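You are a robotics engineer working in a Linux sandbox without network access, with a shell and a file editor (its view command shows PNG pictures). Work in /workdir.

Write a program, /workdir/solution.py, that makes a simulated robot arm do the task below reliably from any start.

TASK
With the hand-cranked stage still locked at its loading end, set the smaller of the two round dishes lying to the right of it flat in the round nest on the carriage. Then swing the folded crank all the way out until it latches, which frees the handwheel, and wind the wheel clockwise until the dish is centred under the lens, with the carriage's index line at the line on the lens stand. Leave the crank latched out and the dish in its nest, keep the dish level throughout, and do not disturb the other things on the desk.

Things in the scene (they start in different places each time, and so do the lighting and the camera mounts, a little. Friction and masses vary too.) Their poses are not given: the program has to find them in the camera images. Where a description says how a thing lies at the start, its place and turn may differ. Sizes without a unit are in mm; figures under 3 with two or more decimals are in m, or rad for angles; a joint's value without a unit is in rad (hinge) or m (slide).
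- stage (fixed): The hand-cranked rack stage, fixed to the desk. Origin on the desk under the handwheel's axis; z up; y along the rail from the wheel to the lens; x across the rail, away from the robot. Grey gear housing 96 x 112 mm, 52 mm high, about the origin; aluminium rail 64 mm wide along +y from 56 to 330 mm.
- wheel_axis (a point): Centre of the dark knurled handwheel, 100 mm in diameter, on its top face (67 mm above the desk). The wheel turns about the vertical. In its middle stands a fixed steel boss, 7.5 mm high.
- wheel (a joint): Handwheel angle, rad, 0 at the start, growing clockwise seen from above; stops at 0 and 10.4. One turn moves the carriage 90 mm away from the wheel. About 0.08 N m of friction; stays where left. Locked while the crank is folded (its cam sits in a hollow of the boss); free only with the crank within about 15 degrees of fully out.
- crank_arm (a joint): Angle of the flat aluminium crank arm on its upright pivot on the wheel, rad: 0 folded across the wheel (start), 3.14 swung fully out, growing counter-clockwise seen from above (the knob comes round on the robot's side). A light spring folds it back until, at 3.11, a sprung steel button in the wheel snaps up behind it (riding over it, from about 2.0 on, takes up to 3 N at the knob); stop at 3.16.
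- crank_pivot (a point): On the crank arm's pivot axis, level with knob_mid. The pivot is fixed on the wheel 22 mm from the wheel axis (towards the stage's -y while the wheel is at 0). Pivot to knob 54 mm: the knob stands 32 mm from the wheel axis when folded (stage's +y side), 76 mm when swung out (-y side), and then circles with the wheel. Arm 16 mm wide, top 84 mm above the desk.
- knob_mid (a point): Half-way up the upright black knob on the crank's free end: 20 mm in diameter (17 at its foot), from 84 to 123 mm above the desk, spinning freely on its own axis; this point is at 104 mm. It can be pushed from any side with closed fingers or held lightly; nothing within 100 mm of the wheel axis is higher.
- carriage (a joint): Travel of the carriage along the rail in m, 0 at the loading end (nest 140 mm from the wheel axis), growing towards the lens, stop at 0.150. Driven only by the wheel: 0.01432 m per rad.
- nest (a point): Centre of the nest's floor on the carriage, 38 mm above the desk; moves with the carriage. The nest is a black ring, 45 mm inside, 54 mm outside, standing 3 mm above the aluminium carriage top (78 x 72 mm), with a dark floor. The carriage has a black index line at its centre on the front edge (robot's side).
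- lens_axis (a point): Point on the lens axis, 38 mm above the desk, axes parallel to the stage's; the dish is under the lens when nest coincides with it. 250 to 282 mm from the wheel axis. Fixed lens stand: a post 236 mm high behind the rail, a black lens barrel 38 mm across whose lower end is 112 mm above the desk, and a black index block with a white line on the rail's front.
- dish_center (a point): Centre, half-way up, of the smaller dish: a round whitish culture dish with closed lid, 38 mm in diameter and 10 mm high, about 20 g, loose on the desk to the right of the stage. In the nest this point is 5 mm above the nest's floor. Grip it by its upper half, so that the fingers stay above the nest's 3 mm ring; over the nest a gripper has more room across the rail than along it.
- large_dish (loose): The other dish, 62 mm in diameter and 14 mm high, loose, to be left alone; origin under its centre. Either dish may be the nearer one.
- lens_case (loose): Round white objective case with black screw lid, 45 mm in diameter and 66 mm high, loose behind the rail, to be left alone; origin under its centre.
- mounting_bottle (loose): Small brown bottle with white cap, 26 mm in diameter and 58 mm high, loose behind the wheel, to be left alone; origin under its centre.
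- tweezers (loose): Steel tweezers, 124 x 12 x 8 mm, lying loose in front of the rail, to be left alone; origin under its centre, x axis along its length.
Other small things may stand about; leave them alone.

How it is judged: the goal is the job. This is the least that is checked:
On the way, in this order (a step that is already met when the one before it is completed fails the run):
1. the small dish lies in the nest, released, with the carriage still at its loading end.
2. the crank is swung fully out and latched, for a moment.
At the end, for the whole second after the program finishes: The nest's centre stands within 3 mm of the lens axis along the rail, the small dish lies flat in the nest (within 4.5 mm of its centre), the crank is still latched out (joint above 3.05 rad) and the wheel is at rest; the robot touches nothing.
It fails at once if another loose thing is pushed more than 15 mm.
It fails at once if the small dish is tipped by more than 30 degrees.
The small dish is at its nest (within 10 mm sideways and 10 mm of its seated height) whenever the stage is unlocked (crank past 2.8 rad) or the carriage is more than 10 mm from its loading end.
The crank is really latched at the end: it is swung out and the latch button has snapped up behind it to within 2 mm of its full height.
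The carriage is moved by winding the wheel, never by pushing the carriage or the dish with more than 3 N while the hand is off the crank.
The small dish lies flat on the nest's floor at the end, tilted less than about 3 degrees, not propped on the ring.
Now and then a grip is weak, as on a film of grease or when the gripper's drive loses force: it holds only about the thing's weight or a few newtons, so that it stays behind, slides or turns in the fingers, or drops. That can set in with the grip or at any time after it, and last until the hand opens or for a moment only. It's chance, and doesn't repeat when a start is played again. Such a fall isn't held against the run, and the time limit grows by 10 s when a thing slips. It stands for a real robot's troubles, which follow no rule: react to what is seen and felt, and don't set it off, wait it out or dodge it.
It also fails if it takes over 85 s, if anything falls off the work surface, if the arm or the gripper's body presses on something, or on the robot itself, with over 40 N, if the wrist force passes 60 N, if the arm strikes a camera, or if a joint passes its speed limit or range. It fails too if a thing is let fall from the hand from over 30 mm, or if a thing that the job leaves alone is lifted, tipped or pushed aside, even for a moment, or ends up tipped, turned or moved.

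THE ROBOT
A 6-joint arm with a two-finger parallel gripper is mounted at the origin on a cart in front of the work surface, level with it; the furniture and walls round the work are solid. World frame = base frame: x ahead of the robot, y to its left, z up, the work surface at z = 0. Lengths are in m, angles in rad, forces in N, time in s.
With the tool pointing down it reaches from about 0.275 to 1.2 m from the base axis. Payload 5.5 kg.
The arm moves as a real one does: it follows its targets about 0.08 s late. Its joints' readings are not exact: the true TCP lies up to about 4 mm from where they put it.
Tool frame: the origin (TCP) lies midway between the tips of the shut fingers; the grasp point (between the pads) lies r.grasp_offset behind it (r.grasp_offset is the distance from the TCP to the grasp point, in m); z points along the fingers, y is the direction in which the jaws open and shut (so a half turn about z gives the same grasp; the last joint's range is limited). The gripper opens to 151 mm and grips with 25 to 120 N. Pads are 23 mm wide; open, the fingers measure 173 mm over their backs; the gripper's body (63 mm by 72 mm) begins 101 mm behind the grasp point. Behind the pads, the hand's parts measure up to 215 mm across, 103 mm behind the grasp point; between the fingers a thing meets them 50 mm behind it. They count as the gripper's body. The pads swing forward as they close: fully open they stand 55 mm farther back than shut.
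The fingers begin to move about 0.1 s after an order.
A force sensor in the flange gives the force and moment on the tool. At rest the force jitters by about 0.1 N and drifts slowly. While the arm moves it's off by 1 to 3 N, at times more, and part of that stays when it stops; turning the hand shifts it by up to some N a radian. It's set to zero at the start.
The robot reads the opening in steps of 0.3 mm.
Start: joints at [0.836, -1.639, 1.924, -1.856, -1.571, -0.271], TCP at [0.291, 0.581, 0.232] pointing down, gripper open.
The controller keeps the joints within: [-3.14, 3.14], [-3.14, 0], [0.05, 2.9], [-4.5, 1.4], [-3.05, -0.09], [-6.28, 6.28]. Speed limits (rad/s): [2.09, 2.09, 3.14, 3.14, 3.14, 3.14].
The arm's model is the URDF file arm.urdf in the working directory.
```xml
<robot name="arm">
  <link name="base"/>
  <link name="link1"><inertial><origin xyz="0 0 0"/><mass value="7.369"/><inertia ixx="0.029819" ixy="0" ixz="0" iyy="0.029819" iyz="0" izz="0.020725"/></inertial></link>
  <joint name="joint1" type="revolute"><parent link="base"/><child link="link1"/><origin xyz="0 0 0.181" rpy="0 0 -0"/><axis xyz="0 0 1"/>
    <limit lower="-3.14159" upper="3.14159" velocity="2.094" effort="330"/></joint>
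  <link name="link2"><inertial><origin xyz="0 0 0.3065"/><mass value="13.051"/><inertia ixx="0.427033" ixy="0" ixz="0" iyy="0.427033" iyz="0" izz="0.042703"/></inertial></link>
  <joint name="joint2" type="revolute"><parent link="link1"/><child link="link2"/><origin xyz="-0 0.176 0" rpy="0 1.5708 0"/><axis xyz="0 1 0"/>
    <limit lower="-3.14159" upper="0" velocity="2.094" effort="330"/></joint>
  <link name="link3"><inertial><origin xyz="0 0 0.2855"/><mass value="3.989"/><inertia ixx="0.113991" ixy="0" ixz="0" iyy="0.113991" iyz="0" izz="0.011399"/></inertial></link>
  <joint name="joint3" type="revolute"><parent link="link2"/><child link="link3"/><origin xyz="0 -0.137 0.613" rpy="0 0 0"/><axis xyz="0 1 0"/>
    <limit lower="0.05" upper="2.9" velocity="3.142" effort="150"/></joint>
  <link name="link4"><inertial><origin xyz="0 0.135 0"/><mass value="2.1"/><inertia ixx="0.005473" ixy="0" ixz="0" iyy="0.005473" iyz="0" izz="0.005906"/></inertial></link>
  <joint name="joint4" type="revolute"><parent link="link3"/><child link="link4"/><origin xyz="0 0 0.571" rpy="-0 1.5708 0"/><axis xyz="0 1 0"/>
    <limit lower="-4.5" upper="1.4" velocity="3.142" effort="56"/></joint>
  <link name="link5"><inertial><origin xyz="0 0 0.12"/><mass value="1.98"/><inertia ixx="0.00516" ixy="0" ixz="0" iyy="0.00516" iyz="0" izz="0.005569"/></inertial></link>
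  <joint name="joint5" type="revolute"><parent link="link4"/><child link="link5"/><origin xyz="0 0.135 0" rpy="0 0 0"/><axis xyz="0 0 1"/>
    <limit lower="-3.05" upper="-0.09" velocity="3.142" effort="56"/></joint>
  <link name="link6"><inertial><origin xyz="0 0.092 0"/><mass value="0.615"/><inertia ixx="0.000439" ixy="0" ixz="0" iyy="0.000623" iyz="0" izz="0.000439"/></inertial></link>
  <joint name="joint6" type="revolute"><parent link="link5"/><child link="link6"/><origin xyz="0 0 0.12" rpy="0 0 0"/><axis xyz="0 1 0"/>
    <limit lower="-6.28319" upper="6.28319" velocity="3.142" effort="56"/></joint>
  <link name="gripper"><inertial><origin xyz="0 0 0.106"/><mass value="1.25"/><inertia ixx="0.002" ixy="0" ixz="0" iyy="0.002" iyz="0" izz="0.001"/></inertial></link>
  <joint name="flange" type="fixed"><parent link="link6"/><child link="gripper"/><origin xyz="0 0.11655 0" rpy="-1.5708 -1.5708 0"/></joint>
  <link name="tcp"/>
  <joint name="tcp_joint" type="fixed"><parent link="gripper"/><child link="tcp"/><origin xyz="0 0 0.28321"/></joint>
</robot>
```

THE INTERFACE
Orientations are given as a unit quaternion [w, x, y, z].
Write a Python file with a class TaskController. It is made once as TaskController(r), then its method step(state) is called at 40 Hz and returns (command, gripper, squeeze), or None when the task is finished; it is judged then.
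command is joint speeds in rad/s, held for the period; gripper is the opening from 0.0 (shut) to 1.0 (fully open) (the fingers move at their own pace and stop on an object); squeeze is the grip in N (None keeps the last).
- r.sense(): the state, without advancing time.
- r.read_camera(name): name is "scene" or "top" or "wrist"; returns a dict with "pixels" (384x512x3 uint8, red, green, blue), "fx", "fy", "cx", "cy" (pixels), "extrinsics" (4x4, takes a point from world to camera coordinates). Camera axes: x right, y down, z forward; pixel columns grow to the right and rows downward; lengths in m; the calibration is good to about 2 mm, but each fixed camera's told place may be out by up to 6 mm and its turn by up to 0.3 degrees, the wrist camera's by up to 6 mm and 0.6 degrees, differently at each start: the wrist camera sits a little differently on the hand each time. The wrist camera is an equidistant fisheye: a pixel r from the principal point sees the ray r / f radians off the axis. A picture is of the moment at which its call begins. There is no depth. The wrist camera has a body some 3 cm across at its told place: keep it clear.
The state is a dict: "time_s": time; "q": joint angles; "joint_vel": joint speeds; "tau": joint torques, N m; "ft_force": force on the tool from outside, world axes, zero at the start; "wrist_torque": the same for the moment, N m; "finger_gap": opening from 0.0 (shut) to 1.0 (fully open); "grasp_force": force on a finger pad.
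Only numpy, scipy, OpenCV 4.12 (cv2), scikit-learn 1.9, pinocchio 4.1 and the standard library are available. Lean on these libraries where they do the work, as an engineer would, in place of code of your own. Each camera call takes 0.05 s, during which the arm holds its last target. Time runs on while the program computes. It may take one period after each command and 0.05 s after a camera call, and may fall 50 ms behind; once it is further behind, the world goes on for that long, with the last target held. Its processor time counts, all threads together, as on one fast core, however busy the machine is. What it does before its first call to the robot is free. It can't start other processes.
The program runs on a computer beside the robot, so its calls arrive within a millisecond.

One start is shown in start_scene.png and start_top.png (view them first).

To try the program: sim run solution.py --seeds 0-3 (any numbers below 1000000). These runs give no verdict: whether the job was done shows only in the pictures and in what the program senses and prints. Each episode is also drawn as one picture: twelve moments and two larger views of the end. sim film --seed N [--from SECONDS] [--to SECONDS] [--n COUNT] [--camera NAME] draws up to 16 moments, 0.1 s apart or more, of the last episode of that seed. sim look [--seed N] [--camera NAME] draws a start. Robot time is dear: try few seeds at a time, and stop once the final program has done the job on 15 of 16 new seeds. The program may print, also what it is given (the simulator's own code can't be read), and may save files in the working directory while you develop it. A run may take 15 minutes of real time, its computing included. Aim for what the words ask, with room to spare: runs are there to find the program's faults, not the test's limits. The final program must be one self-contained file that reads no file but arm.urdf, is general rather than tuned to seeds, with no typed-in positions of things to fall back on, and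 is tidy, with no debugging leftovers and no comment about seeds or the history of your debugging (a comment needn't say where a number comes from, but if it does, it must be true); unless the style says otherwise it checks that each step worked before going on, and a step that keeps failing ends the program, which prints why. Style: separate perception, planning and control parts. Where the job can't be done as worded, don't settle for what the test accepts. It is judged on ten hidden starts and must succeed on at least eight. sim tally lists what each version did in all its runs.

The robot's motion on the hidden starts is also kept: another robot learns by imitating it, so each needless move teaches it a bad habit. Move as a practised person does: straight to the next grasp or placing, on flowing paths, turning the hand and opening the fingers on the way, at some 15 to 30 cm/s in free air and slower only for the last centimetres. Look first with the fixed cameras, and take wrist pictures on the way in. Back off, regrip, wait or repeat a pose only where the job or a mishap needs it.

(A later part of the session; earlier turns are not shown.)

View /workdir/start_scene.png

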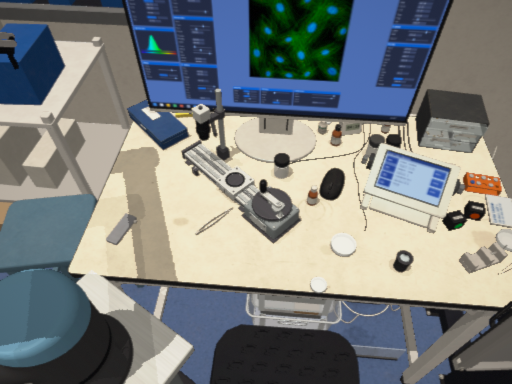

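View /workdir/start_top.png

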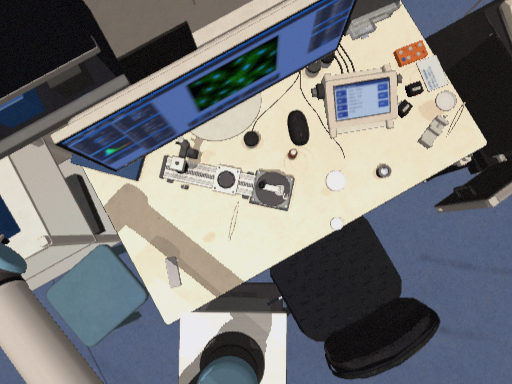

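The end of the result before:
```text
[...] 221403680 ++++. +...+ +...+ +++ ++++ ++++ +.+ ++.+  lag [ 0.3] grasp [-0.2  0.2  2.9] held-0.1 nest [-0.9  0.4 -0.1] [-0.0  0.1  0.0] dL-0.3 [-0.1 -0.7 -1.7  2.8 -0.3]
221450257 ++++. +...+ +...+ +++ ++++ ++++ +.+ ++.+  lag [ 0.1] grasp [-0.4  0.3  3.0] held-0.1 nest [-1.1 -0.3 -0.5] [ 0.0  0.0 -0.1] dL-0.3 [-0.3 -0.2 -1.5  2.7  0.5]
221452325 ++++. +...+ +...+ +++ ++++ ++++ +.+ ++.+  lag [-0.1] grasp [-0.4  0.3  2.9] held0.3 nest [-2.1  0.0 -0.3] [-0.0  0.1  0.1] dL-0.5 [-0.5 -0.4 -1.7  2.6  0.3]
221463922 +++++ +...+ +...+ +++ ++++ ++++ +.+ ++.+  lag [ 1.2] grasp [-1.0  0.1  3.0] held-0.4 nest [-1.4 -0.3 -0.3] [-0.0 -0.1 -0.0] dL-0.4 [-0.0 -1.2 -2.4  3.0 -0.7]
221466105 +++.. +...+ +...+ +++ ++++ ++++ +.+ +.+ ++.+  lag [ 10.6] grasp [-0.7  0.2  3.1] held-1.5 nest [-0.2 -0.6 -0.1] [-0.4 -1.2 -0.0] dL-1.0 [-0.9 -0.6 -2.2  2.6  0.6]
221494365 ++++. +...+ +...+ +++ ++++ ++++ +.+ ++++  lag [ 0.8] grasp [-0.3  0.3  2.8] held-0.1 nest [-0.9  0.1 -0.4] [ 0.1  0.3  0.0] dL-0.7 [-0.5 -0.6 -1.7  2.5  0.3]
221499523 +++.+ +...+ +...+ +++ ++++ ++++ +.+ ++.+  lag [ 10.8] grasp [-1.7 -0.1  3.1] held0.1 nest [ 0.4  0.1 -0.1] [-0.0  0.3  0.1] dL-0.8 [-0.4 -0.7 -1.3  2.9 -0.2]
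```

```bash
cd /workdir; python3 - <<'E'
s=open('solution.py').read()
def rep(a,b):
    global s
    assert s.count(a)==1,a
    s=s.replace(a,b)
rep("[0.47, 0.17, 0.05]","[0.47, 0.16, 0.03]")
rep("looks = [0.055]","looks = [0.035]")
rep('''        self.gap = state["finger_gap"] * MAX_GAP

    def command''','''        self.gap = state["finger_gap"] * MAX_GAP
        self.grip = state["grasp_force"]

    def command''')
rep('''        looks = [0.021]

        def watch(remaining):
            if servo.hand_is_empty():
                return True
            if looks and remaining < looks[0]:
                looks.pop()
''','''        looks, weakest_grip = [0.021], SQUEEZE

        def watch(remaining):
            nonlocal weakest_grip
            if servo.hand_is_empty():
                return True
            weakest_grip = min(weakest_grip, servo.grip)
            if looks and remaining < looks[0]:
                looks.pop()
                if weakest_grip < SQUEEZE / 4:
                    # The dish may have slid down the pads.
                    tracker.reset(HELD, tracker.x[HELD] + [0, 0, 0.002], [0.001, 0.0003, 0.002])
''')
rep("SEAT_TOLERANCE = 0.0034","WELL_SEATED, SEATED, IN_NEST = 0.0025, 0.003, 0.0045")
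rep("placed = self.dish_offset() < SEAT_TOLERANCE or (","placed = self.dish_offset() < WELL_SEATED or (")
rep('''    def dish_is_seated(self):
        """Whether the last picture shows the dish within the nest's ring."""''','''    def dish_is_seated(self, tolerance):
        """Whether the last picture shows the dish this near to the nest's centre."""''')
rep("self.dish_offset() < SEAT_TOLERANCE","self.dish_offset() < tolerance")
rep("return not self.dish_is_seated()","return not self.dish_is_seated(SEATED)")
rep("if not self.dish_is_seated():","if not self.dish_is_seated(IN_NEST):")
open('solution.py','w').write(s)
E
sim run dev/wrap.py --seeds 26,29,2 | grep -v -e drawn -e printed; cat solution.py | sed -n '1,420p'
```

```bash
cd /workdir; sed -n '420,$p' solution.py; awk 'length>100' solution.py | wc -l
```

```text
seed 26: ran (21.44 s, 0.07 s of it while the program computed)
  peaks (forces smoothed over 0.04 s; joint_speed as a share of its limit): {'wrist_N': 11.28, 'joint_speed': 0.42}
    Done: the dish is under the lens and the crank is latched.
    data/run_221662447.pkl 2.7 f+n+w+i-d- | 3.9 f+n-w-i-d+ | 4.4 f+n-w-i-d+ | 7.9 n+w+d+ | 9.6 f+n+w+d+ | 10.7 f+n+w+i+ | 19.1 n+w-i+ | 20.1 f+n+w-i+d+k+
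    lens 262.1 short 0.25 dish-nest [ 0.3 -0.4  0. ] held [-0.6 -0.   2.9]
seed 29: ran (20.62 s, 0.07 s of it while the program computed)
  peaks (forces smoothed over 0.04 s; joint_speed as a share of its limit): {'wrist_N': 11.81, 'joint_speed': 0.41}
    Done: the dish is under the lens and the crank is latched.
    data/run_221659766.pkl 2.5 f+n+w+i-d+ | 3.7 f+n-w-i-d+ | 4.3 f+n-w-i-d+ | 7.5 n+w+d+ | 9.2 f+n+w+d+ | 10.3 f+n+w+i+ | 18.3 n+w-i+ | 19.3 f+n+w-i+d+k+
    lens 251.1 short 0.54 dish-nest [-0.6 -0.4  0. ] held [-0.2 -0.   2.9]
seed 2: ran (21.71 s, 0.06 s of it while the program computed)
  peaks (forces smoothed over 0.04 s; joint_speed as a share of its limit): {'wrist_N': 11.36, 'joint_speed': 0.41}
    Done: the dish is under the lens and the crank is latched.
    data/run_221660690.pkl 2.6 f+n+w+i+d- | 3.8 f+n-w-i-d+ | 4.4 f+n-w-i-d+ | 7.7 n+w+d+ | 9.4 f+n+w+d+ | 10.6 f+n+w+i+ | 19.4 n+w-i+ | 20.4 f+n+w+i+d+k+
    lens 273.8 short 0.59 dish-nest [-0.2  0.   0. ] held [-0.1 -0.1  3. ]
3 run
"""Load the small dish into the stage's nest, latch the crank out and wind the dish under the lens.

Parts: the arm's model, perception, planning, control, and the task that ties them together.
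Lengths are in m, angles in rad, forces in N, times in s.
"""
from collections import namedtuple

import cv2
import numpy as np
import pinocchio as pin
from scipy.ndimage import map_coordinates, uniform_filter1d

cv2.setNumThreads(1)

PERIOD = 0.025
UP = np.array([0.0, 0.0, 1.0])

# The hand.
MAX_GAP = 0.151
FINGER_LINK = 0.080
FINGER_HALF_WIDTH, FINGER_THICKNESS = 0.0125, 0.012
SQUEEZE = 25.0

# The stage, in its own frame.
HOUSING_HALF_SIZE, HOUSING_TOP = (0.048, 0.056), 0.052
WHEEL_RADIUS, WHEEL_BOTTOM, WHEEL_TOP = 0.050, 0.058, 0.067
PIVOT_RADIUS, CRANK_LENGTH, CRANK_HALF_WIDTH, CRANK_TOP = 0.022, 0.054, 0.008, 0.084
CRANK_LATCHED, CRANK_STOP = 3.11, 3.16
KNOB_RADIUS, KNOB_TOP = 0.010, 0.123
TRAVEL_PER_RAD = 0.01432
NEST_START, NEST_FLOOR, RING_RADIUS, RING_TOP = 0.140, 0.038, 0.027, 0.041
RAIL_HALF_WIDTH, RAIL_END, RAIL_TOP = 0.032, 0.330, 0.022
CARRIAGE_HALF_SIZE = (0.039, 0.036)
LENS_RANGE = (0.250, 0.282)
INDEX_X, INDEX_TOP = -0.047, 0.024

# The dishes.
DISH_RADIUS, DISH_HEIGHT = 0.019, 0.010
LARGE_DISH_RADIUS, LARGE_DISH_HEIGHT = 0.031, 0.014


class Failure(Exception):
    """A step cannot be completed; the message says why."""


# ---------------------------------------------------------------------------------------------
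# Geometry and the arm's model
# ---------------------------------------------------------------------------------------------

def level_pose(position, yaw=0.0):
    """Pose with z up, turned by yaw."""
    c, s = np.cos(yaw), np.sin(yaw)
    return np.array([[c, -s, 0, position[0]], [s, c, 0, position[1]],
                     [0, 0, 1, position[2]], [0, 0, 0, 1.0]])


def apply(pose, points):
    return np.asarray(points) @ pose[:3, :3].T + pose[:3, 3]


def heading(angle):
    """Level unit vector(s)."""
    return np.stack([np.cos(angle), np.sin(angle), np.zeros_like(angle)], -1)


def bearing(vector):
    return np.arctan2(vector[1], vector[0])


def wrap(angle):
    return (angle + np.pi) % (2 * np.pi) - np.pi


def tip_setback(gap):
    """How far the fingertips stand behind the TCP at this opening."""
    return FINGER_LINK - np.sqrt(FINGER_LINK ** 2 - (gap / 2) ** 2)


def knob_pose(wheel, crank):
    """Pose of the knob's axis in the stage's frame, with y along the crank arm."""
    pivot = level_pose([0, 0, 0], -wheel) @ level_pose([0, -PIVOT_RADIUS, 0], crank)
    return pivot @ level_pose([0, CRANK_LENGTH, 0])


def support_height(points):
    """Height of the surface under points in the stage's frame, the carriage at its loading end."""
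    x, y = abs(points[..., 0]), points[..., 1]
    return np.select(
        [np.hypot(x, y) < WHEEL_RADIUS,
         (x < HOUSING_HALF_SIZE[0]) & (abs(y) < HOUSING_HALF_SIZE[1]),
         (x < CARRIAGE_HALF_SIZE[0]) & (abs(y - NEST_START) < CARRIAGE_HALF_SIZE[1]),
         (x < RAIL_HALF_WIDTH) & (y > 0) & (y < RAIL_END)],
        [WHEEL_TOP, HOUSING_TOP, NEST_FLOOR, RAIL_TOP], 0.0)


class Arm:
    """Kinematics. The hand always points down; its yaw is that of the tool's x axis."""

    def __init__(self):
        self.model = pin.buildModelFromUrdf("arm.urdf")
        self.data = self.model.createData()
        self.tcp = self.model.getFrameId("tcp")

    def forward(self, q):
        pin.framesForwardKinematics(self.model, self.data, q)
        return self.data.oMf[self.tcp].homogeneous

    def inverse(self, position, yaw, q):
        """Joint angles near q that put the TCP at this position and yaw."""
        rotation = level_pose(position, yaw)[:3, :3] @ np.diag([1.0, -1.0, -1.0])
        for _ in range(3):
            pose = self.forward(q)
            error = np.r_[position - pose[:3, 3], pin.log3(rotation @ pose[:3, :3].T)]
            jacobian = pin.computeFrameJacobian(self.model, self.data, q, self.tcp,
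                                                pin.LOCAL_WORLD_ALIGNED)
            q = q + np.linalg.solve(jacobian, error)
        return q


# ---------------------------------------------------------------------------------------------
# Perception: pictures and the first survey with the fixed cameras
# ---------------------------------------------------------------------------------------------

class Picture:
    """A camera picture, with the robot's state at the moment it was taken."""

    def __init__(self, frame, state, fisheye):
        self.rgb = frame["pixels"].astype(np.float32)
        self.grey = cv2.cvtColor(self.rgb, cv2.COLOR_RGB2GRAY)
        self.focal = np.array([frame["fx"], frame["fy"]])
        self.centre = np.array([frame["cx"], frame["cy"]])
        self.extrinsics = np.asarray(frame["extrinsics"])
        self.fisheye = fisheye
        self.q, self.joint_speeds = np.array(state["q"]), np.array(state["joint_vel"])
        self.gap = state["finger_gap"] * MAX_GAP

    def project(self, points):
        """Pixels of points given in camera coordinates."""
        sideways, depth = points[..., :2], points[..., 2:]
        if not self.fisheye:
            return self.centre + self.focal * sideways / depth
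        radius = np.maximum(np.linalg.norm(sideways, axis=-1, keepdims=True), 1e-9)
        return self.centre + self.focal * sideways * np.arctan2(radius, depth) / radius

    def contains(self, pixels, margin):
        size = np.array(self.grey.shape[::-1])
        return np.all((pixels > margin) & (pixels < size - 1 - margin), axis=-1)

    def rectify(self, image, points):
        """The image as it falls on a grid of world points."""
        return sample(image, self.project(apply(self.extrinsics, points)))


def sample(image, pixels):
    return cv2.remap(image, pixels.astype(np.float32), None, cv2.INTER_LINEAR,
                     borderMode=cv2.BORDER_REPLICATE)


def plane_grid(x_range, y_range, step, z=0.0):
    x, y = np.meshgrid(np.arange(*x_range, step), np.arange(*y_range, step), indexing="ij")
    return np.stack([x, y, np.full_like(x, z)], -1)


def peak(score):
    return np.unravel_index(np.argmax(score), score.shape)


def survey_stage(top):
    """Rough (x, y, yaw) of the stage, by matching a sketch of the wheel and nest from above."""
    step = 0.004
    grid = plane_grid((0.1, 1.05), (-0.6, 0.7), step, (WHEEL_TOP + RING_TOP) / 2)
    image = top.rectify(top.grey, grid)
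    patch = plane_grid((-0.072, 0.073), (-0.140, 0.141), step)
    matches = []
    for yaw in np.radians(np.arange(-42, 43, 3)):
        stage = level_pose(-NEST_START / 2 * heading(yaw + np.pi / 2), yaw)
        x, y, _ = np.moveaxis(apply(np.linalg.inv(stage), patch), -1, 0)
        sketch = np.ones(x.shape, np.float32)
        sketch[(abs(x) < HOUSING_HALF_SIZE[0]) & (abs(y) < HOUSING_HALF_SIZE[1])] = 0.35
        sketch[np.hypot(x, y) < WHEEL_RADIUS] = 0.1
        sketch[(abs(x) < CRANK_HALF_WIDTH) & (abs(y + 0.005) < CRANK_LENGTH / 2)] = 0.9
        sketch[np.hypot(x, y - NEST_START) < RING_RADIUS] = 0.0
        score = cv2.matchTemplate(image, sketch, cv2.TM_CCOEFF_NORMED)
        origin = grid[peak(score)] - patch[0, 0] + stage[:3, 3]
        matches.append((score.max(), origin[0], origin[1], yaw))
    best = max(matches)
    if best[0] < 0.5:
        raise Failure("the stage is not to be seen in the top camera")
    return np.array(best[1:])


def pale_disc_score(picture, grid, step, radius):
    """For each grid point, how well a pale disc of this radius fits there (0 to 1)."""
    red, green, blue = np.moveaxis(picture.rectify(picture.rgb, grid), -1, 0)
    grey = (red + green + blue) / 3
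    xx = yy = xy = 0.0
    for channel in (grey, 2.5 * (blue - (red + green) / 2), 2.5 * (red - green)):
        smooth = cv2.GaussianBlur(channel, (0, 0), 0.7)
        dx, dy = cv2.Sobel(smooth, -1, 0, 1) / 8, cv2.Sobel(smooth, -1, 1, 0) / 8
        xx, yy, xy = xx + dx * dx, yy + dy * dy, xy + dx * dy
    energy = xx + yy + 8.0
    reach = int(radius / step) + 4
    u, v = np.mgrid[-reach:reach + 1, -reach:reach + 1] * step
    rim = np.exp(-0.5 * ((np.hypot(u, v) - radius) / 0.002) ** 2)
    rim /= rim.sum()
    twice = 2 * np.arctan2(v, u)
    roundness = (cv2.filter2D((xx - yy) / energy, -1, rim * np.cos(twice))
                 + cv2.filter2D(2 * xy / energy, -1, rim * np.sin(twice)))
    inside = (np.hypot(u, v) < 0.8 * radius).astype(float)
    dull = (blue < 0.8 * np.median(blue)).astype(np.float32)
    return roundness * (1 - cv2.filter2D(dull, -1, inside / inside.sum())) ** 2


def survey_dish(top, scene, stage, x_range, y_range, radius, height):
    """Rough centre of the best pale disc that both fixed cameras see in an area round the stage."""
    step = 0.002
    grid = apply(stage, plane_grid(x_range, y_range, step, height))
    from_scene = cv2.dilate(pale_disc_score(scene, grid, step, radius), np.ones((9, 9)))
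    score = (pale_disc_score(top, grid, step, radius) + from_scene) / 2
    if score.max() < 0.25:
        raise Failure(f"no dish of {2000 * radius:.0f} mm is to be seen")
    return grid[peak(score)]


# ---------------------------------------------------------------------------------------------
# Perception: fine tracking with the wrist camera
# ---------------------------------------------------------------------------------------------

# Level edges of a thing in its own frame, with their outward normals. `frame(x, hand)` gives that
# frame for the tracker's state x; `dark` says whether the thing is darker than what is round it.
Outline = namedtuple("Outline", "frame points normals dark")

# The tracker's state. DISH is the underside's centre in the world, HELD the same in the tool frame.
# BLUR_LAG is the time by which a picture, blurred by the hand's motion, trails the joint readings.
MOUNT_TURN, MOUNT_SHIFT, JOINT_ERROR = slice(0, 3), slice(3, 6), slice(6, 12)
STAGE, DISH, HELD = slice(12, 15), slice(15, 18), slice(18, 21)
WHEEL, CRANK, LENS, BLUR_LAG = slice(21, 22), slice(22, 23), slice(23, 24), slice(24, 25)
STATE_SIZE = 25

# How far inside their true edges the pads and the nest's ring appear in the pictures.
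PAD_EDGE_INSET, RING_EDGE_INSET = 0.0001, 0.0005
# A moving edge is placed no better than the way it travels in this time.
BLUR_ERROR = 0.003


def stage_frame(x, hand=None):
    return level_pose([*x[STAGE][:2], 0.0], x[STAGE][2])


def nest_frame(x, hand=None):
    return stage_frame(x) @ level_pose([0, NEST_START + TRAVEL_PER_RAD * x[WHEEL][0], 0])


def seat_frame(x, hand=None):
    return nest_frame(x) @ level_pose(NEST_FLOOR * UP)


def knob_frame(x, hand=None):
    return stage_frame(x) @ knob_pose(x[WHEEL][0], x[CRANK][0])


def index_frame(x, hand=None):
    return stage_frame(x) @ level_pose([INDEX_X, x[LENS][0], INDEX_TOP])


def dish_frame(x, hand=None):
    return level_pose(x[DISH])


def held_frame(x, hand):
    return level_pose(apply(hand, x[HELD]))


def hand_frame(x, hand):
    return hand


class Tracker:
    """Kalman filter over the camera's mount, the joints' errors and the poses of the things.

    Each measurement projects a known outline into a wrist picture and finds the edges near it.
    """

    def __init__(self, arm, stage):
        self.arm = arm
        self.x = np.zeros(STATE_SIZE)
        self.cov = np.zeros((STATE_SIZE, STATE_SIZE))
        self.reset(MOUNT_TURN, 0.0, 0.007)
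        self.reset(MOUNT_SHIFT, 0.0, 0.004)
        self.reset(JOINT_ERROR, 0.0, 0.0015)
        self.reset(BLUR_LAG, 0.003, 0.005)
        self.reset(STAGE, stage, [0.007, 0.007, 0.04])
        self.reset(LENS, np.mean(LENS_RANGE), 0.012)
        self.picture = self.told_mount = None
        self.dish_frame = None

    def reset(self, part, value, spread):
        """Forget what is known of a part of the state and start from this value."""
        self.x[part] = value
        self.cov[part, :] = self.cov[:, part] = 0.0
        self.cov[part, part] = np.diag(np.broadcast_to(spread, self.x[part].shape) ** 2)

    def spread(self, part):
        return np.sqrt(np.diag(self.cov)[part].max())

    def load(self, picture, dish):
        """Take in a wrist picture; dish is the frame in which the dish lies, if known."""
        self.picture = picture
        self.dish_frame = dish
        self.told_mount = np.linalg.inv(picture.extrinsics @ self.arm.forward(picture.q))

    def reading_error(self, q):
        """The true TCP minus the one that the joint readings give."""
        return self.arm.forward(q + self.x[JOINT_ERROR])[:3, 3] - self.arm.forward(q)[:3, 3]

    def poses(self, x):
        """World poses of the hand and the camera when the picture was taken."""
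        picture = self.picture
        hand = self.arm.forward(picture.q + x[JOINT_ERROR] - x[BLUR_LAG] * picture.joint_speeds)
        correction = np.eye(4)
        correction[:3, :3], correction[:3, 3] = pin.exp3(x[MOUNT_TURN]), x[MOUNT_SHIFT]
        return hand, hand @ self.told_mount @ correction

    def pixels(self, frame, points, x):
        hand, camera = self.poses(x)
        return self.picture.project(apply(np.linalg.inv(camera) @ frame(x, hand), points))

    def eye(self, frame):
        """The camera's place in a thing's frame."""
        hand, camera = self.poses(self.x)
        return apply(np.linalg.inv(frame(self.x, hand)), camera[:3, 3])

    def in_view(self, frame, points):
        """Which points are in the picture and hidden by neither the hand nor the dish."""
        hand, _ = self.poses(self.x)
        eye = self.eye(hand_frame)
        rays = apply(np.linalg.inv(hand) @ frame(self.x, hand), points) - eye
        at_tips = eye + rays * (-tip_setback(self.picture.gap) - eye[2]) / rays[:, 2:]
        ahead = at_tips[:, 0] > FINGER_HALF_WIDTH + 0.002
        between = (abs(at_tips[:, 1]) < self.picture.gap / 2 - 0.002) & (at_tips[:, 0] > -0.030)
        beside = at_tips[:, 1] > self.picture.gap / 2 + 0.075
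        clear = ahead | between | beside
        if frame is nest_frame and self.dish_frame:
            lid = apply(np.linalg.inv(hand) @ self.dish_frame(self.x, hand), DISH_HEIGHT * UP)
            at_lid = eye + rays * (lid[2] - eye[2]) / rays[:, 2:]
            clear &= np.linalg.norm(at_lid - lid, axis=1) > DISH_RADIUS + 0.003
        return clear & self.picture.contains(self.pixels(frame, points, self.x), 6)

    def jacobian(self, frame, points):
        """Predicted pixels, and their derivatives by the state."""
        pixels = self.pixels(frame, points, self.x)
        moved = [self.pixels(frame, points, self.x + step) for step in 1e-6 * np.eye(STATE_SIZE)]
        return pixels, (np.stack(moved, -1) - pixels[..., None]) / 1e-6

    def update(self, gain, rows, offsets):
        self.x = self.x + gain @ offsets
        self.cov = self.cov - gain @ rows @ self.cov
        self.cov = (self.cov + self.cov.T) / 2

    def robust_gain(self, rows, offsets, shared_noise, scatter):
        """Kalman gain that gives little weight to edges that disagree with the rest; their misfit."""
        predicted = rows @ self.cov @ rows.T + shared_noise
        variance = (2.5 * scatter) ** 2
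        for _ in range(5):
            weighted = np.linalg.solve(predicted + np.diag(variance), offsets)
            misfit = variance * weighted
            variance = (scatter * (1 + (0.8 * misfit / scatter) ** 2)) ** 2
        gain = np.linalg.solve(predicted + np.diag(variance), rows @ self.cov).T
        return gain, misfit

    def measure(self, outline, min_points=12, min_support=0.55, shared_error=0.25):
        """Look for an outline near its predicted place; if it is there, update the state."""
        frame, points, normals, dark = outline
        if frame is not hand_frame:
            seen = self.in_view(frame, points)
            points, normals = points[seen], normals[seen]
        if len(points) < min_points:
            return False
        pixels, jacobian = self.jacobian(frame, points)
        along = self.pixels(frame, points + 1e-4 * np.cross(UP, normals), self.x) - pixels
        outward = self.pixels(frame, points + 1e-4 * normals, self.x) - pixels
        across = along[:, ::-1] * [1, -1] / np.linalg.norm(along, axis=1, keepdims=True)
        across *= np.sign(np.sum(across * outward, axis=1, keepdims=True))

        image = self.picture.grey if dark else self.picture.rgb[..., 2].copy()
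        brightening = across if dark else -across
        drift = jacobian.mean(axis=0)
        shift = best_shift(image, pixels, brightening, drift @ self.cov @ drift.T)
        edges, found = edge_offsets(image, pixels + shift, brightening)
        if found.sum() < max(min_points, min_support * len(points)):
            return False
        normal = brightening[found]
        offsets = edges[found] + normal @ shift
        rows = np.einsum("ni,nij->nj", normal, jacobian[found])
        blur = BLUR_ERROR * rows[:, BLUR_LAG.start]
        shared_noise = shared_error ** 2 * (normal @ normal.T + 1.0) + np.outer(blur, blur) / 4
        scatter = np.hypot(0.4, blur)
        gain, misfit = self.robust_gain(rows, offsets, shared_noise, scatter)
        if np.sum(abs(misfit) < 2.5 * scatter) < min_support * len(points):
            return False
        self.update(gain, rows, offsets)
        return True

    def cylinder(self, frame, radius, bottom, top, dark, count=48):
        """Silhouette of an upright cylinder: its top rim on the far side, its foot on the near."""
        normals = heading(np.linspace(0, 2 * np.pi, count, endpoint=False))
        points = radius * normals
        near = (self.eye(frame) - points)[:, :2] * normals[:, :2]
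        points[:, 2] = np.where(near.sum(axis=1) > 0, bottom, top)
        return Outline(frame, points, normals, dark)

    def see_fingers(self):
        half_gap, z = self.picture.gap / 2 + PAD_EDGE_INSET, -tip_setback(self.picture.gap)
        points, normals = [], []
        for side in (-1, 1):
            for x in np.linspace(-0.008, 0.008, 7):
                points.append([x, side * half_gap, z])
                normals.append([0, -side, 0])
            for y in np.linspace(0.0045, 0.0075, 4):
                points.append([FINGER_HALF_WIDTH, side * (half_gap + y), z])
```

```text
                points.append([FINGER_HALF_WIDTH, side * (half_gap + y), z])
                normals.append([1, 0, 0])
        outline = Outline(hand_frame, np.array(points), np.array(normals, float), True)
        return self.measure(outline, min_support=0.85)

    def see_nest(self):
        return self.measure(self.cylinder(nest_frame, RING_RADIUS - RING_EDGE_INSET,
                                          NEST_FLOOR, RING_TOP, dark=True))

    def see_wheel(self):
        outline = self.cylinder(stage_frame, WHEEL_RADIUS, WHEEL_BOTTOM, WHEEL_TOP, dark=True)
        return self.measure(outline, min_points=24, shared_error=0.5)

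    def see_knob(self):
        outline = self.cylinder(knob_frame, KNOB_RADIUS - 0.0006, CRANK_TOP + 0.008,
                                KNOB_TOP - 0.008, dark=True)
        return self.measure(outline, shared_error=1.5)

    def see_dish(self, frame=dish_frame):
        return self.measure(self.cylinder(frame, DISH_RADIUS, DISH_HEIGHT, DISH_HEIGHT, dark=False))

    def see_index(self):
        """Measure the lens's distance along the rail by the white line on its black block."""
        step = 0.00025
        grid = plane_grid((-0.003, 0.0031), (-0.024, 0.0241), step)
        if not self.in_view(index_frame, grid[[0, -1], grid.shape[1] // 2]).all():
            return False
        profile = sample(self.picture.grey, self.pixels(index_frame, grid, self.x)).mean(axis=0)
        line = uniform_filter1d(profile, 5)
        block = uniform_filter1d(profile, 13)
        flank = np.maximum(block[:-40], block[40:])
        contrast = (line[20:-20] - flank) / (line[20:-20] + flank)
        best = np.argmax(contrast)
        if contrast[best] < 0.12:
            return False
        near = abs(np.arange(len(contrast)) - best) < 8
        weight = np.maximum(contrast - contrast[best] / 2, 0) * near
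        along = weight @ grid[0, 20:-20, 1] / weight.sum()
        pixels, jacobian = self.jacobian(index_frame, np.zeros((1, 3)))
        direction = jacobian[0, :, LENS.start]
        row = direction @ jacobian[0] / (direction @ direction)
        variance = row @ self.cov @ row + 0.0005 ** 2 + (BLUR_ERROR * row[BLUR_LAG.start]) ** 2
        if along ** 2 > 16 * variance:
            return False
        self.update(self.cov @ row[:, None] / variance, row[None], np.array([along]))
        return True

    def search_dish(self, around):
        """Rough place of the best small pale disc lying on the desk or stage near a point, if any."""
        step, stage = 0.002, stage_frame(self.x)
        self.picture.extrinsics = np.linalg.inv(self.poses(self.x)[1])
        grid = plane_grid((-0.16, 0.16), (-0.16, 0.16), step) + around * [1, 1, 0]
        support = support_height(apply(np.linalg.inv(stage), grid))
        best_score, best_place = 0.35, None
        for height in np.unique(support):
            lids = grid + (height + DISH_HEIGHT) * UP
            score = pale_disc_score(self.picture, lids, step, DISH_RADIUS) * (support == height)
            if score.max() > best_score:
                best_score, best_place = score.max(), grid[peak(score)] + height * UP
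        return best_place

    def search_clutter(self):
        """Points round the dish where thin dark things, such as tweezers, lie on the desk."""
        grid = plane_grid((-0.06, 0.06), (-0.06, 0.06), 0.001, 0.004)
        grey = sample(self.picture.grey, self.pixels(dish_frame, grid, self.x))
        filled = cv2.morphologyEx(grey, cv2.MORPH_CLOSE, np.ones((6, 6)))
        off_dish = np.hypot(grid[..., 0], grid[..., 1]) > DISH_RADIUS + 0.005
        points = grid[(grey < 0.8 * filled) & off_dish]
        return apply(dish_frame(self.x), points[self.in_view(dish_frame, points)])

    def search_crank(self):
        """The crank angle that puts the knob on the darkest spot."""
        angles = np.linspace(0, CRANK_STOP, 80)
        rim = heading(np.linspace(0, 2 * np.pi, 16, endpoint=False)) * KNOB_RADIUS
        points = np.vstack([0.6 * rim, 1.5 * rim]) + (KNOB_TOP - 0.012) * UP
        scores = []
        for angle in angles:
            x = self.x.copy()
            x[CRANK] = angle
            grey = sample(self.picture.grey, self.pixels(knob_frame, points, x)[None])[0]
            scores.append(np.median(grey[16:]) / (grey[:16].mean() + 5.0))
        return angles[np.argmax(scores)]


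def best_shift(image, pixels, brightening, shift_cov):
    """The plausible whole-pixel shift that lays an outline best on the image's edges."""
    shift_cov = shift_cov + np.eye(2)
    reach = np.minimum(np.ceil(3.5 * np.sqrt(np.diag(shift_cov))), 32)
    shifts = np.mgrid[-reach[0]:reach[0] + 1, -reach[1]:reach[1] + 1].reshape(2, -1).T
    shifted = pixels + shifts[:, None]
    bright, dim = sample(image, shifted + 1.2 * brightening), sample(image, shifted - 1.2 * brightening)
    contrast = (bright - dim) / (bright + dim + 10.0)
    score = np.mean(np.maximum(contrast, 0) / (abs(contrast) + 0.06), axis=1)
    distance = np.einsum("ni,ij,nj->n", shifts, np.linalg.inv(shift_cov), shifts)
    return shifts[np.argmax(score - 0.005 * distance)]


def edge_offsets(image, pixels, brightening):
    """Distance from each pixel to the strongest brightening near it, and whether there is one."""
    steps = np.arange(-3.5, 3.51, 0.25)
    path = pixels[:, None] + steps[:, None] * brightening[:, None]
    profile = map_coordinates(image, [path[..., 1], path[..., 0]], order=1, mode="nearest")
    slope, steps = profile[:, 6:] - profile[:, :-6], steps[3:-3]
    best = slope.argmax(axis=1)
    strength = slope.max(axis=1)
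    weight = np.maximum(slope - 0.5 * strength[:, None], 1e-6) * (abs(steps - steps[best, None]) < 1.3)
    found = (strength > 4.0) & (best > 0) & (best < len(steps) - 1)
    return weight @ steps / weight.sum(axis=1), found


# ---------------------------------------------------------------------------------------------
# Planning. A waypoint is (x, y, z, yaw) of the TCP; the wrist camera is on the yaw's side.
# ---------------------------------------------------------------------------------------------

SPEED, YAW_SPEED, ACCELERATION = 0.28, 1.5, 0.7
YAW_LEVER = 0.05

DISH_OPENING, TIGHT_OPENING, KNOB_OPENING = 0.060, 0.048, 0.048
DISH_GRIP_HEIGHT = DISH_HEIGHT / 2 - tip_setback(2 * DISH_RADIUS)
KNOB_GRIP_HEIGHT = 0.098
ABOVE_LENS_STAND, ABOVE_KNOB, ABOVE_WHEEL = 0.265, 0.155, 0.070

# Jaws across the rail for the nest; along it for the knob, so that the camera sees the lens.
PLACING_YAW, CRANKING_YAW = -np.pi / 2, -np.pi


def waypoint(position, yaw, z=None):
    return np.array([position[0], position[1], position[2] if z is None else z, yaw])


def round_corners(waypoints, radius):
    """A dense path along the waypoints, its corners cut by parabolas."""
    points = [waypoints[0]]
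    for point in waypoints[1:]:
        if np.linalg.norm(point - points[-1]) > 1e-5:
            points.append(point)
    u = np.linspace(0, 1, 40)[:, None]
    pieces = [points[0]]
    for i in range(1, len(points) - 1):
        before, corner, after = points[i - 1:i + 2]
        ends = []
        for neighbour, is_end in ((before, i == 1), (after, i == len(points) - 2)):
            length = max(np.linalg.norm((neighbour - corner)[:3]), 1e-6)
            ends.append(corner + (neighbour - corner) * min(radius / length, 0.75 if is_end else 0.5))
        pieces.append((1 - u) ** 2 * ends[0] + 2 * u * (1 - u) * corner + u ** 2 * ends[1])
    return np.vstack(pieces + [waypoints[-1]])


def plan_trajectory(waypoints, final_speed=0.04, slow_length=0.004, radius=0.09):
    """One waypoint per period along a rounded path, slow over its last stretch."""
    path = round_corners(waypoints, radius)
    lengths = np.linalg.norm(np.diff(path, axis=0) * [1, 1, 1, YAW_LEVER], axis=1)
    along = np.r_[0, np.cumsum(lengths + 1e-9)]
    s, ds = np.linspace(0, along[-1], max(int(along[-1] / 0.0005), 8), retstep=True)
    path = np.column_stack([np.interp(s, along, column) for column in path.T])

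    tangent = uniform_filter1d(np.gradient(path, ds, axis=0), 15, axis=0, mode="nearest")
    bend = np.linalg.norm(np.gradient(tangent[:, :3], ds, axis=0), axis=1)
    speed = np.minimum.reduce([
        np.full_like(s, SPEED),
        YAW_SPEED / np.maximum(abs(tangent[:, 3]), 1e-6),
        np.sqrt(ACCELERATION / np.maximum(bend, 1e-6)),
        final_speed + 5.0 * np.maximum(s[-1] - s - slow_length, 0)])
    speed[[0, -1]] = 0.0
    gain = 2 * ACCELERATION * s
    squared = np.minimum(np.minimum.accumulate(speed ** 2 - gain) + gain,
                         np.minimum.accumulate((speed ** 2 + gain)[::-1])[::-1] - gain)
    speed = np.sqrt(np.maximum(squared, 0))
    times = np.r_[0, np.cumsum(2 * ds / (speed[1:] + speed[:-1]))]
    ticks = np.arange(-2 * PERIOD, times[-1] + 4 * PERIOD, PERIOD)
    trajectory = np.column_stack([np.interp(ticks, times, column) for column in path.T])
    return uniform_filter1d(trajectory, 7, axis=0, mode="nearest")


def route_to_dish(start, grasp, stage):
    """From the start pose over the lens stand and the knob, then down onto the dish."""
    past_lens = apply(stage, [-0.06, NEST_START - 0.05, ABOVE_LENS_STAND])
    share = np.linalg.norm(past_lens[:2] - start[:2]) / np.linalg.norm(grasp[:2] - start[:2])
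    leaving = start + (grasp - start) * 0.12
    leaving[2] = ABOVE_LENS_STAND
    return [leaving, waypoint(past_lens, start[3] + (grasp[3] - start[3]) * share),
            waypoint(grasp, grasp[3], ABOVE_KNOB - 0.02), grasp]


def route_to_nest(start, seat, stage):
    """Carry the dish low, round the front of the wheel, and lower it into the nest."""
    clear = 0.090
    x, y, _ = apply(np.linalg.inv(stage), start[:3])
    route = [waypoint(start, start[3], max(ABOVE_WHEEL, start[2] + 0.02))]
    if y < 0.06:
        if np.hypot(x, y) < clear and x > -0.06:
            route = [waypoint(start, start[3], ABOVE_KNOB), waypoint(seat, seat[3], ABOVE_KNOB)]
        else:
            for corner_y in (-0.075, 0.075):
                if y < corner_y - 0.03:
                    route.append(waypoint(apply(stage, [-clear, corner_y, ABOVE_WHEEL]), seat[3]))
    return route + [waypoint(seat, seat[3], ABOVE_WHEEL + 0.005), seat]


def route_over(start, goal, height):
    """Up, across at this height while turning, and down."""
    return [waypoint(start, start[3], max(height, start[2])), waypoint(goal, goal[3], height), goal]


def travel_height(start, goal, stage):
    """A height at which the hand clears the stage on the straight way from start to goal."""
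    x, y, _ = apply(np.linalg.inv(stage), np.linspace(start[:3], goal[:3], 30)).T
    if np.hypot(np.ptp(x), np.ptp(y)) < 0.015:
        return goal[2] + 0.025
    if np.any((x > -0.09) & (y > 0.19)):
        return ABOVE_LENS_STAND
    if np.any(np.hypot(x, y - 0.02) < 0.085):
        return ABOVE_KNOB
    return max(ABOVE_WHEEL, goal[2] + 0.03)


def choose_grasp_yaw(dish, opening, stage, large_dish, clutter):
    """The yaw nearest to the placing yaw at which the open fingers have room beside the dish."""
    inverse = np.linalg.inv(stage)
    centre, other, clutter = apply(inverse, dish), apply(inverse, large_dish), apply(inverse, clutter)
    boxes = [((0, 0), np.add(HOUSING_HALF_SIZE, 0.002), WHEEL_TOP),
             ((0, RAIL_END / 2), (RAIL_HALF_WIDTH + 0.010, RAIL_END / 2), NEST_FLOOR),
             (other[:2], (LARGE_DISH_RADIUS, LARGE_DISH_RADIUS), LARGE_DISH_HEIGHT)]
    reach = opening / 2 + FINGER_THICKNESS
    backs = np.array([[x, y, 0] for x in np.linspace(-1, 1, 5) * FINGER_HALF_WIDTH
                      for y in (-reach, reach)])
    options = []
    for turn in np.radians(np.arange(-90, 91, 5)):
        hand = level_pose(centre, PLACING_YAW + turn)
        room = min([0.004] + [np.max(abs(apply(hand, backs)[:, :2] - middle) - half, axis=1).min()
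                              for middle, half, top in boxes if top > centre[2] + 0.004])
        x, y, _ = abs(apply(np.linalg.inv(hand), clutter)).T
        covered = np.sum((x < FINGER_HALF_WIDTH + 0.003) & (y < reach + 0.002))
        options.append((room - 0.008 * covered / (covered + 15) - 0.0005 * abs(turn), turn))
    return bearing(stage[:, 0]) + PLACING_YAW + max(options)[1]


# ---------------------------------------------------------------------------------------------
# Control. Motions are generators that yield once per period; positions are as the joints read.
# ---------------------------------------------------------------------------------------------

JOINT_SPEED_LIMIT = 0.85 * np.array([2.09, 2.09, 3.14, 3.14, 3.14, 3.14])
COLLISION_FORCE = 20.0
OVERCLOSE = 0.010


def dead_band(value, width):
    return value - np.clip(value, -width, width)


class Servo:
    """Turns TCP targets and finger openings into the robot's commands."""

    def __init__(self, arm, state):
        self.arm = arm
        self.q_target = np.array(state["q"])
        pose = arm.forward(self.q_target)
        self.target = waypoint(pose[:3, 3], bearing(pose[:, 0]))
        self.opening = self.wanted_opening = state["finger_gap"] * MAX_GAP
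        self.finger_speed = np.inf
        self.usual_force = np.zeros(3)
        self.force = np.zeros(3)
        self.sense(state)

    def sense(self, state):
        self.usual_force = self.usual_force + 0.2 * (self.force - self.usual_force)
        self.q = np.array(state["q"])
        self.position = self.arm.forward(self.q)[:3, 3]
        self.force = np.array(state["ft_force"])
        self.gap = state["finger_gap"] * MAX_GAP
        self.grip = state["grasp_force"]

    def command(self):
        q = self.arm.inverse(self.target[:3], self.target[3], self.q_target)
        speeds = (q - self.q_target) / PERIOD
        speeds /= max(1.0, np.max(abs(speeds) / JOINT_SPEED_LIMIT))
        self.q_target = self.q_target + speeds * PERIOD
        reach = self.finger_speed * PERIOD
        self.opening += np.clip(self.wanted_opening - self.opening, -reach, reach)
        return speeds, self.opening / MAX_GAP, SQUEEZE

    def set_fingers(self, opening, speed=np.inf):
        self.wanted_opening, self.finger_speed = opening, speed

    def wait(self, duration):
        for _ in range(round(duration / PERIOD)):
            yield

    def open_fingers(self, opening):
        """Open, and return as soon as the pads are well clear of what they held."""
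        clear = min(self.gap + 0.005, opening - 0.002)
        self.set_fingers(opening)
        for _ in range(round(1.0 / PERIOD)):
            yield
            if self.gap > clear:
                return
        raise Failure("the fingers do not open")

    def close_on(self, width):
        """Close gently on a thing; returns whether the fingers stopped at its width."""
        self.set_fingers(width - OVERCLOSE, 0.08)
        resting_force, gaps = self.usual_force, []
        for _ in range(round(1.5 / PERIOD)):
            yield
            gaps.append(self.gap)
            # The pads swing forward as they close, and so press on whatever is under them.
< truncated lines 307-420 >
...to stand at this bearing: take up how far it has slid in the fingers."""
        slid = dead_band(self.angle - angle, self.FLEX / self.radius) * self.radius
        self.offset += slid * heading(angle + np.pi / 2)

    def braking_speed(self, angle_left):
        return np.sqrt(1.6 * self.ACCELERATION * self.radius * max(angle_left, 0.0))

    def place_hand(self):
        self.servo.target = waypoint(self.centre + self.radius * heading(self.angle),
                                     self.servo.target[3])


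# ---------------------------------------------------------------------------------------------
# The task
# ---------------------------------------------------------------------------------------------

ATTEMPTS = 6
SWING_SPEED, WIND_SPEED = 0.12, 0.15
WELL_SEATED, SEATED, IN_NEST = 0.0025, 0.003, 0.0045
WIND_TOLERANCE, FINAL_TOLERANCE = 0.0012, 0.002


class TaskController:
    def __init__(self, r):
        self.arm = Arm()
        self.robot = r
        self.servo = Servo(self.arm, r.sense())
        self.start = self.servo.target
        self.tracker = self.large_dish = None
        self.clutter = np.zeros((0, 3))
        self.latched = False
        self.script = self.run()

    def step(self, state):
        self.servo.sense(state)
        try:
            next(self.script)
        except StopIteration:
            return None
        except Failure as failure:
            print(f"Giving up: {failure}.")
            return None
        return self.servo.command()

    def run(self):
        self.survey()
        yield from self.load_dish()
        yield from self.crank_to_lens()
        print("Done: the dish is under the lens and the crank is latched.")

    # Shared helpers

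    def picture(self, camera):
        state = self.robot.sense()
        return Picture(self.robot.read_camera(camera), state, fisheye=camera == "wrist")

    def survey(self):
        """Find the stage and, to its right, both dishes with the fixed cameras."""
        top, scene = self.picture("top"), self.picture("scene")
        self.tracker = Tracker(self.arm, survey_stage(top))
        area = (top, scene, self.stage, (-0.20, 0.20), (-0.36, -0.06))
        dish = survey_dish(*area, DISH_RADIUS, DISH_HEIGHT)
        self.large_dish = survey_dish(*area, LARGE_DISH_RADIUS, LARGE_DISH_HEIGHT)
        self.tracker.reset(DISH, dish * [1, 1, 0], [0.007, 0.007, 0.0])

    def look(self, dish=dish_frame):
        """Take a wrist picture and refine the calibration with it; returns whether it shows the nest."""
        tracker, servo = self.tracker, self.servo
        tracker.load(self.picture("wrist"), dish)
        if servo.gap > 0.045 and abs(servo.gap - servo.wanted_opening) < 0.0006:
            tracker.see_fingers()
        nest_seen = tracker.see_nest()
        tracker.see_wheel()
        return nest_seen

    @property
    def stage(self):
        return stage_frame(self.tracker.x)

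    def place_of(self, frame, z=0.0):
        return apply(frame(self.tracker.x), z * UP)

    def as_read(self, position):
        """Where the joint readings must put the TCP for it to be truly at this position."""
        return position - self.tracker.reading_error(self.servo.q)

    def move(self, route, final_speed=SPEED, slow_length=0.0, **options):
        trajectory = plan_trajectory([self.servo.target] + route, final_speed, slow_length)
        return self.servo.follow(trajectory, **options)

    def rise_to(self, height):
        target = self.servo.target
        if target[2] < height - 0.005:
            yield from self.move([waypoint(target, target[3], height)])

    @staticmethod
    def mishap(what):
        print(f"Mishap: {what}.")
        return False

    # The dish

    def load_dish(self):
        """Put the dish into the nest; ends with the open hand round the knob."""
        for attempt in range(ATTEMPTS):
            if attempt > 0:
                yield from self.find_dish_again()
            placed = self.dish_offset() < WELL_SEATED or (
                (yield from self.pick_dish(from_start=attempt == 0)) and (yield from self.place_dish()))
            if placed and (yield from self.leave_for_knob()):
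                return
        raise Failure("the dish could not be set into the nest")

    def pick_dish(self, from_start):
        tracker, servo = self.tracker, self.servo
        opening = DISH_OPENING if from_start else TIGHT_OPENING
        yaw = choose_grasp_yaw(tracker.x[DISH], opening, self.stage, self.large_dish, self.clutter)

        def grasp():
            return waypoint(self.as_read(self.place_of(dish_frame, DISH_GRIP_HEIGHT)), yaw)

        if from_start:
            route, looks = route_to_dish(servo.target, grasp(), self.stage), [0.47, 0.16, 0.03]
        else:
            height = travel_height(servo.target, grasp(), self.stage)
            route, looks = route_over(servo.target, grasp(), height), [0.025]

        def watch(remaining):
            if looks and remaining < looks[0]:
                looks.pop(0)
                self.look()
                tracker.see_index()
                return not tracker.see_dish() and not looks

        servo.set_fingers(opening)
        outcome = yield from self.move(route, 0.03, 0.006, goal=grasp, watch=watch,
                                       touch_force=4.0, touch_length=0.03)
        if outcome == "stopped":
            return self.mishap("the dish is not where it was expected")
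        if outcome == "touched" and servo.position[2] > grasp()[2] + 0.003:
            return self.mishap("the fingers met something above the dish")
        if not (yield from servo.close_on(2 * DISH_RADIUS)):
            return self.mishap("the fingers did not get hold of the dish")
        hand = self.arm.forward(servo.q + tracker.x[JOINT_ERROR])
        held = apply(np.linalg.inv(hand), tracker.x[DISH]) * [1, 0, 1]
        tracker.reset(HELD, held, [0.002, 0.0003, 0.0005])
        return True

    def place_dish(self):
        tracker, servo = self.tracker, self.servo
        yaw = bearing(self.stage[:, 0]) + PLACING_YAW
        overtravel = 0.001

        def seat():
            from_tcp = apply(level_pose([0, 0, 0], yaw), tracker.x[HELD] * [1, -1, -1])
            return waypoint(self.as_read(self.place_of(seat_frame, -overtravel) - from_tcp), yaw)

        looks, weakest_grip = [0.021], SQUEEZE

        def watch(remaining):
            nonlocal weakest_grip
            if servo.hand_is_empty():
                return True
            weakest_grip = min(weakest_grip, servo.grip)
            if looks and remaining < looks[0]:
                looks.pop()
                if weakest_grip < SQUEEZE / 4:
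                    # The dish may have slid down the pads.
                    tracker.reset(HELD, tracker.x[HELD] + [0, 0, 0.002], [0.001, 0.0003, 0.002])
                self.look(held_frame)
                tracker.see_dish(held_frame)

        route = route_to_nest(servo.target, seat(), self.stage)
        outcome = yield from self.move(route, 0.007, 0.004, goal=seat, watch=watch,
                                       touch_force=1.5, touch_length=0.010)
        if outcome == "stopped":
            return self.mishap("the dish slipped out of the fingers")
        yield from servo.open_fingers(TIGHT_OPENING)
        return True

    def dish_offset(self):
        return np.linalg.norm((self.tracker.x[DISH] - self.place_of(seat_frame))[:2])

    def dish_is_seated(self, tolerance):
        """Whether the last picture shows the dish this near to the nest's centre."""
        self.tracker.reset(DISH, self.place_of(seat_frame), [0.003, 0.003, 0.0])
        return self.tracker.see_dish() and self.dish_offset() < tolerance

    def leave_for_knob(self):
        """Go from the nest to the knob, checking the dish on the way up."""
        heights = [NEST_FLOOR + 0.040]

        def dish_astray():
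            if heights and self.servo.position[2] > heights[0]:
                heights.pop()
                self.look(seat_frame)
                return not self.dish_is_seated(SEATED)

        if not (yield from self.reach_knob(dish_astray)):
            return self.mishap("the dish does not lie in the nest")
        return True

    def find_dish_again(self):
        """Look for the dish from where the hand is, then from higher up, then with the fixed cameras."""
        tracker, servo = self.tracker, self.servo
        lost_at = servo.position
        yield from servo.open_fingers(DISH_OPENING)
        for height in (self.support_under(lost_at) + 0.03, ABOVE_LENS_STAND):
            yield from self.rise_to(height)
            yield from servo.wait(0.15)
            self.look(dish=None)
            place = tracker.search_dish(lost_at)
            if place is not None:
                tracker.reset(DISH, place, [0.003, 0.003, 0.002 if place[2] > 0 else 0.0])
                if tracker.see_dish():
                    self.clutter = tracker.search_clutter()
                    return
        yield from self.move([waypoint(self.start, self.start[3], ABOVE_LENS_STAND)])
        place = survey_dish(self.picture("top"), self.picture("scene"), self.stage,
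                            (-0.30, 0.20), (-0.36, 0.40), DISH_RADIUS, DISH_HEIGHT)
        tracker.reset(DISH, [*place[:2], self.support_under(place)], [0.007, 0.007, 0.0])

    def support_under(self, point):
        return float(support_height(apply(np.linalg.inv(self.stage), point)))

    # The crank

    def crank_to_lens(self):
        servo = self.servo
        for attempt in range(ATTEMPTS):
            if attempt > 0:
                yield from self.find_knob_again()
                yield from self.reach_knob()
            yield from servo.wait(0.1)
            drive = CrankDrive(servo)
            wound = ((yield from self.grip_knob())
                     and (self.latched or (yield from self.swing_out(drive)))
                     and (yield from self.wind(drive)))
            yield from servo.open_fingers(KNOB_OPENING)
            yield from self.rise_to(ABOVE_KNOB)
            if wound and self.job_is_done():
                return
        raise Failure("the carriage could not be wound to the lens")

    def knob_grasp(self):
        position = self.as_read(self.place_of(knob_frame, KNOB_GRIP_HEIGHT))
        return waypoint(position, bearing(self.stage[:, 0]) + CRANKING_YAW)

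    def reach_knob(self, give_up=None):
        looks = [0.035]

        def watch(remaining):
            if give_up and give_up():
                return True
            if looks and remaining < looks[0]:
                looks.pop()
                self.look(seat_frame)
                self.tracker.see_index()

        self.servo.set_fingers(KNOB_OPENING)
        route = route_over(self.servo.target, self.knob_grasp(), ABOVE_KNOB + 0.01)
        return (yield from self.move(route, 0.04, 0.004, goal=self.knob_grasp, watch=watch)) == "arrived"

    def grip_knob(self):
        if not (yield from self.servo.close_on(2 * KNOB_RADIUS)):
            return self.mishap("the fingers did not get hold of the knob")
        return True

    def swing_out(self, drive):
        """Swing the crank about its pivot until its stop is felt, which is just past the latch."""
        folded = bearing(self.stage[:, 1])
        pivot = self.as_read(apply(self.stage, [0, -PIVOT_RADIUS, 0]))
        drive.set_circle(pivot, folded + self.tracker.x[CRANK][0])
        stop = folded + CRANK_STOP
        outcome = yield from drive.turn(stop + 0.12, SWING_SPEED, creep_from=stop - 0.05)
        if outcome != "blocked" or drive.angle < stop - 0.04:
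            return self.mishap("the crank was not felt to reach its stop")
        drive.anchor(stop)
        yield from self.servo.wait(0.1)
        self.tracker.reset(CRANK, CRANK_LATCHED, 0.0)
        self.latched = True
        return True

    def shortfall(self):
        """How far the nest still has to travel to the lens."""
        x = self.tracker.x
        return x[LENS][0] - NEST_START - TRAVEL_PER_RAD * x[WHEEL][0]

    def wind(self, drive):
        """Wind the wheel by the angle that the lens's distance calls for, then trim it by sight."""
        tracker = self.tracker
        # `zero` is the hand's bearing about the wheel's axis when the wheel is at 0.
        zero = bearing(self.stage[:, 0]) + bearing(knob_pose(0.0, CRANK_LATCHED)[:, 3])
        drive.set_circle(self.as_read(self.place_of(stage_frame)), zero - tracker.x[WHEEL][0])
        for _ in range(ATTEMPTS):
            wanted = tracker.x[WHEEL][0] + self.shortfall() / TRAVEL_PER_RAD
            outcome = yield from drive.turn(zero - wanted, WIND_SPEED)
            tracker.reset(WHEEL, zero - drive.angle, 0.15)
            if outcome != "arrived":
                return self.mishap("the knob did not follow the hand")
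            yield from self.servo.wait(0.1)
            self.look(seat_frame)
            tracker.see_index()
            if abs(self.shortfall()) < WIND_TOLERANCE:
                return True
            zero = drive.angle + tracker.x[WHEEL][0]
        return self.mishap("the carriage does not settle at the lens")

    def find_knob_again(self):
        """From above where the knob should be, measure the wheel's and the crank's angles afresh."""
        tracker, servo = self.tracker, self.servo
        if self.latched:
            tracker.reset(WHEEL, tracker.x[WHEEL], 0.6)
            self.look(seat_frame)
            if tracker.see_knob():
                return
        else:
            tracker.reset(CRANK, 0.0, 0.0)
            yield from self.move([waypoint(self.knob_grasp(), servo.target[3], ABOVE_KNOB + 0.01)])
            # The spring folds the crank back slowly: wait until it has come to rest.
            for _ in range(12):
                before = tracker.x[CRANK][0]
                self.look(seat_frame)
                tracker.reset(CRANK, tracker.search_crank(), 0.05)
                if tracker.see_knob() and abs(tracker.x[CRANK][0] - before) < 0.03:
                    return
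                yield from servo.wait(0.4)
        raise Failure("the crank's knob is not to be seen at rest")

    def job_is_done(self):
        """With the hand clear, check the carriage, the dish and the crank."""
        tracker = self.tracker
        tracker.reset(WHEEL, tracker.x[WHEEL], 0.15)
        nest_seen = self.look(seat_frame)
        tracker.see_index()
        if not nest_seen or tracker.spread(LENS) > FINAL_TOLERANCE:
            raise Failure("the nest and the lens's index line are not both to be seen")
        if not self.dish_is_seated(IN_NEST):
            raise Failure("the dish no longer lies in the nest")
        tracker.reset(CRANK, CRANK_LATCHED, 0.1)
        if not tracker.see_knob() or tracker.x[CRANK][0] < CRANK_LATCHED - 0.15:
            raise Failure("the crank has not stayed latched")
        tracker.reset(CRANK, CRANK_LATCHED, 0.0)
        return abs(self.shortfall()) < FINAL_TOLERANCE or self.mishap("the carriage is off the lens")
13
```

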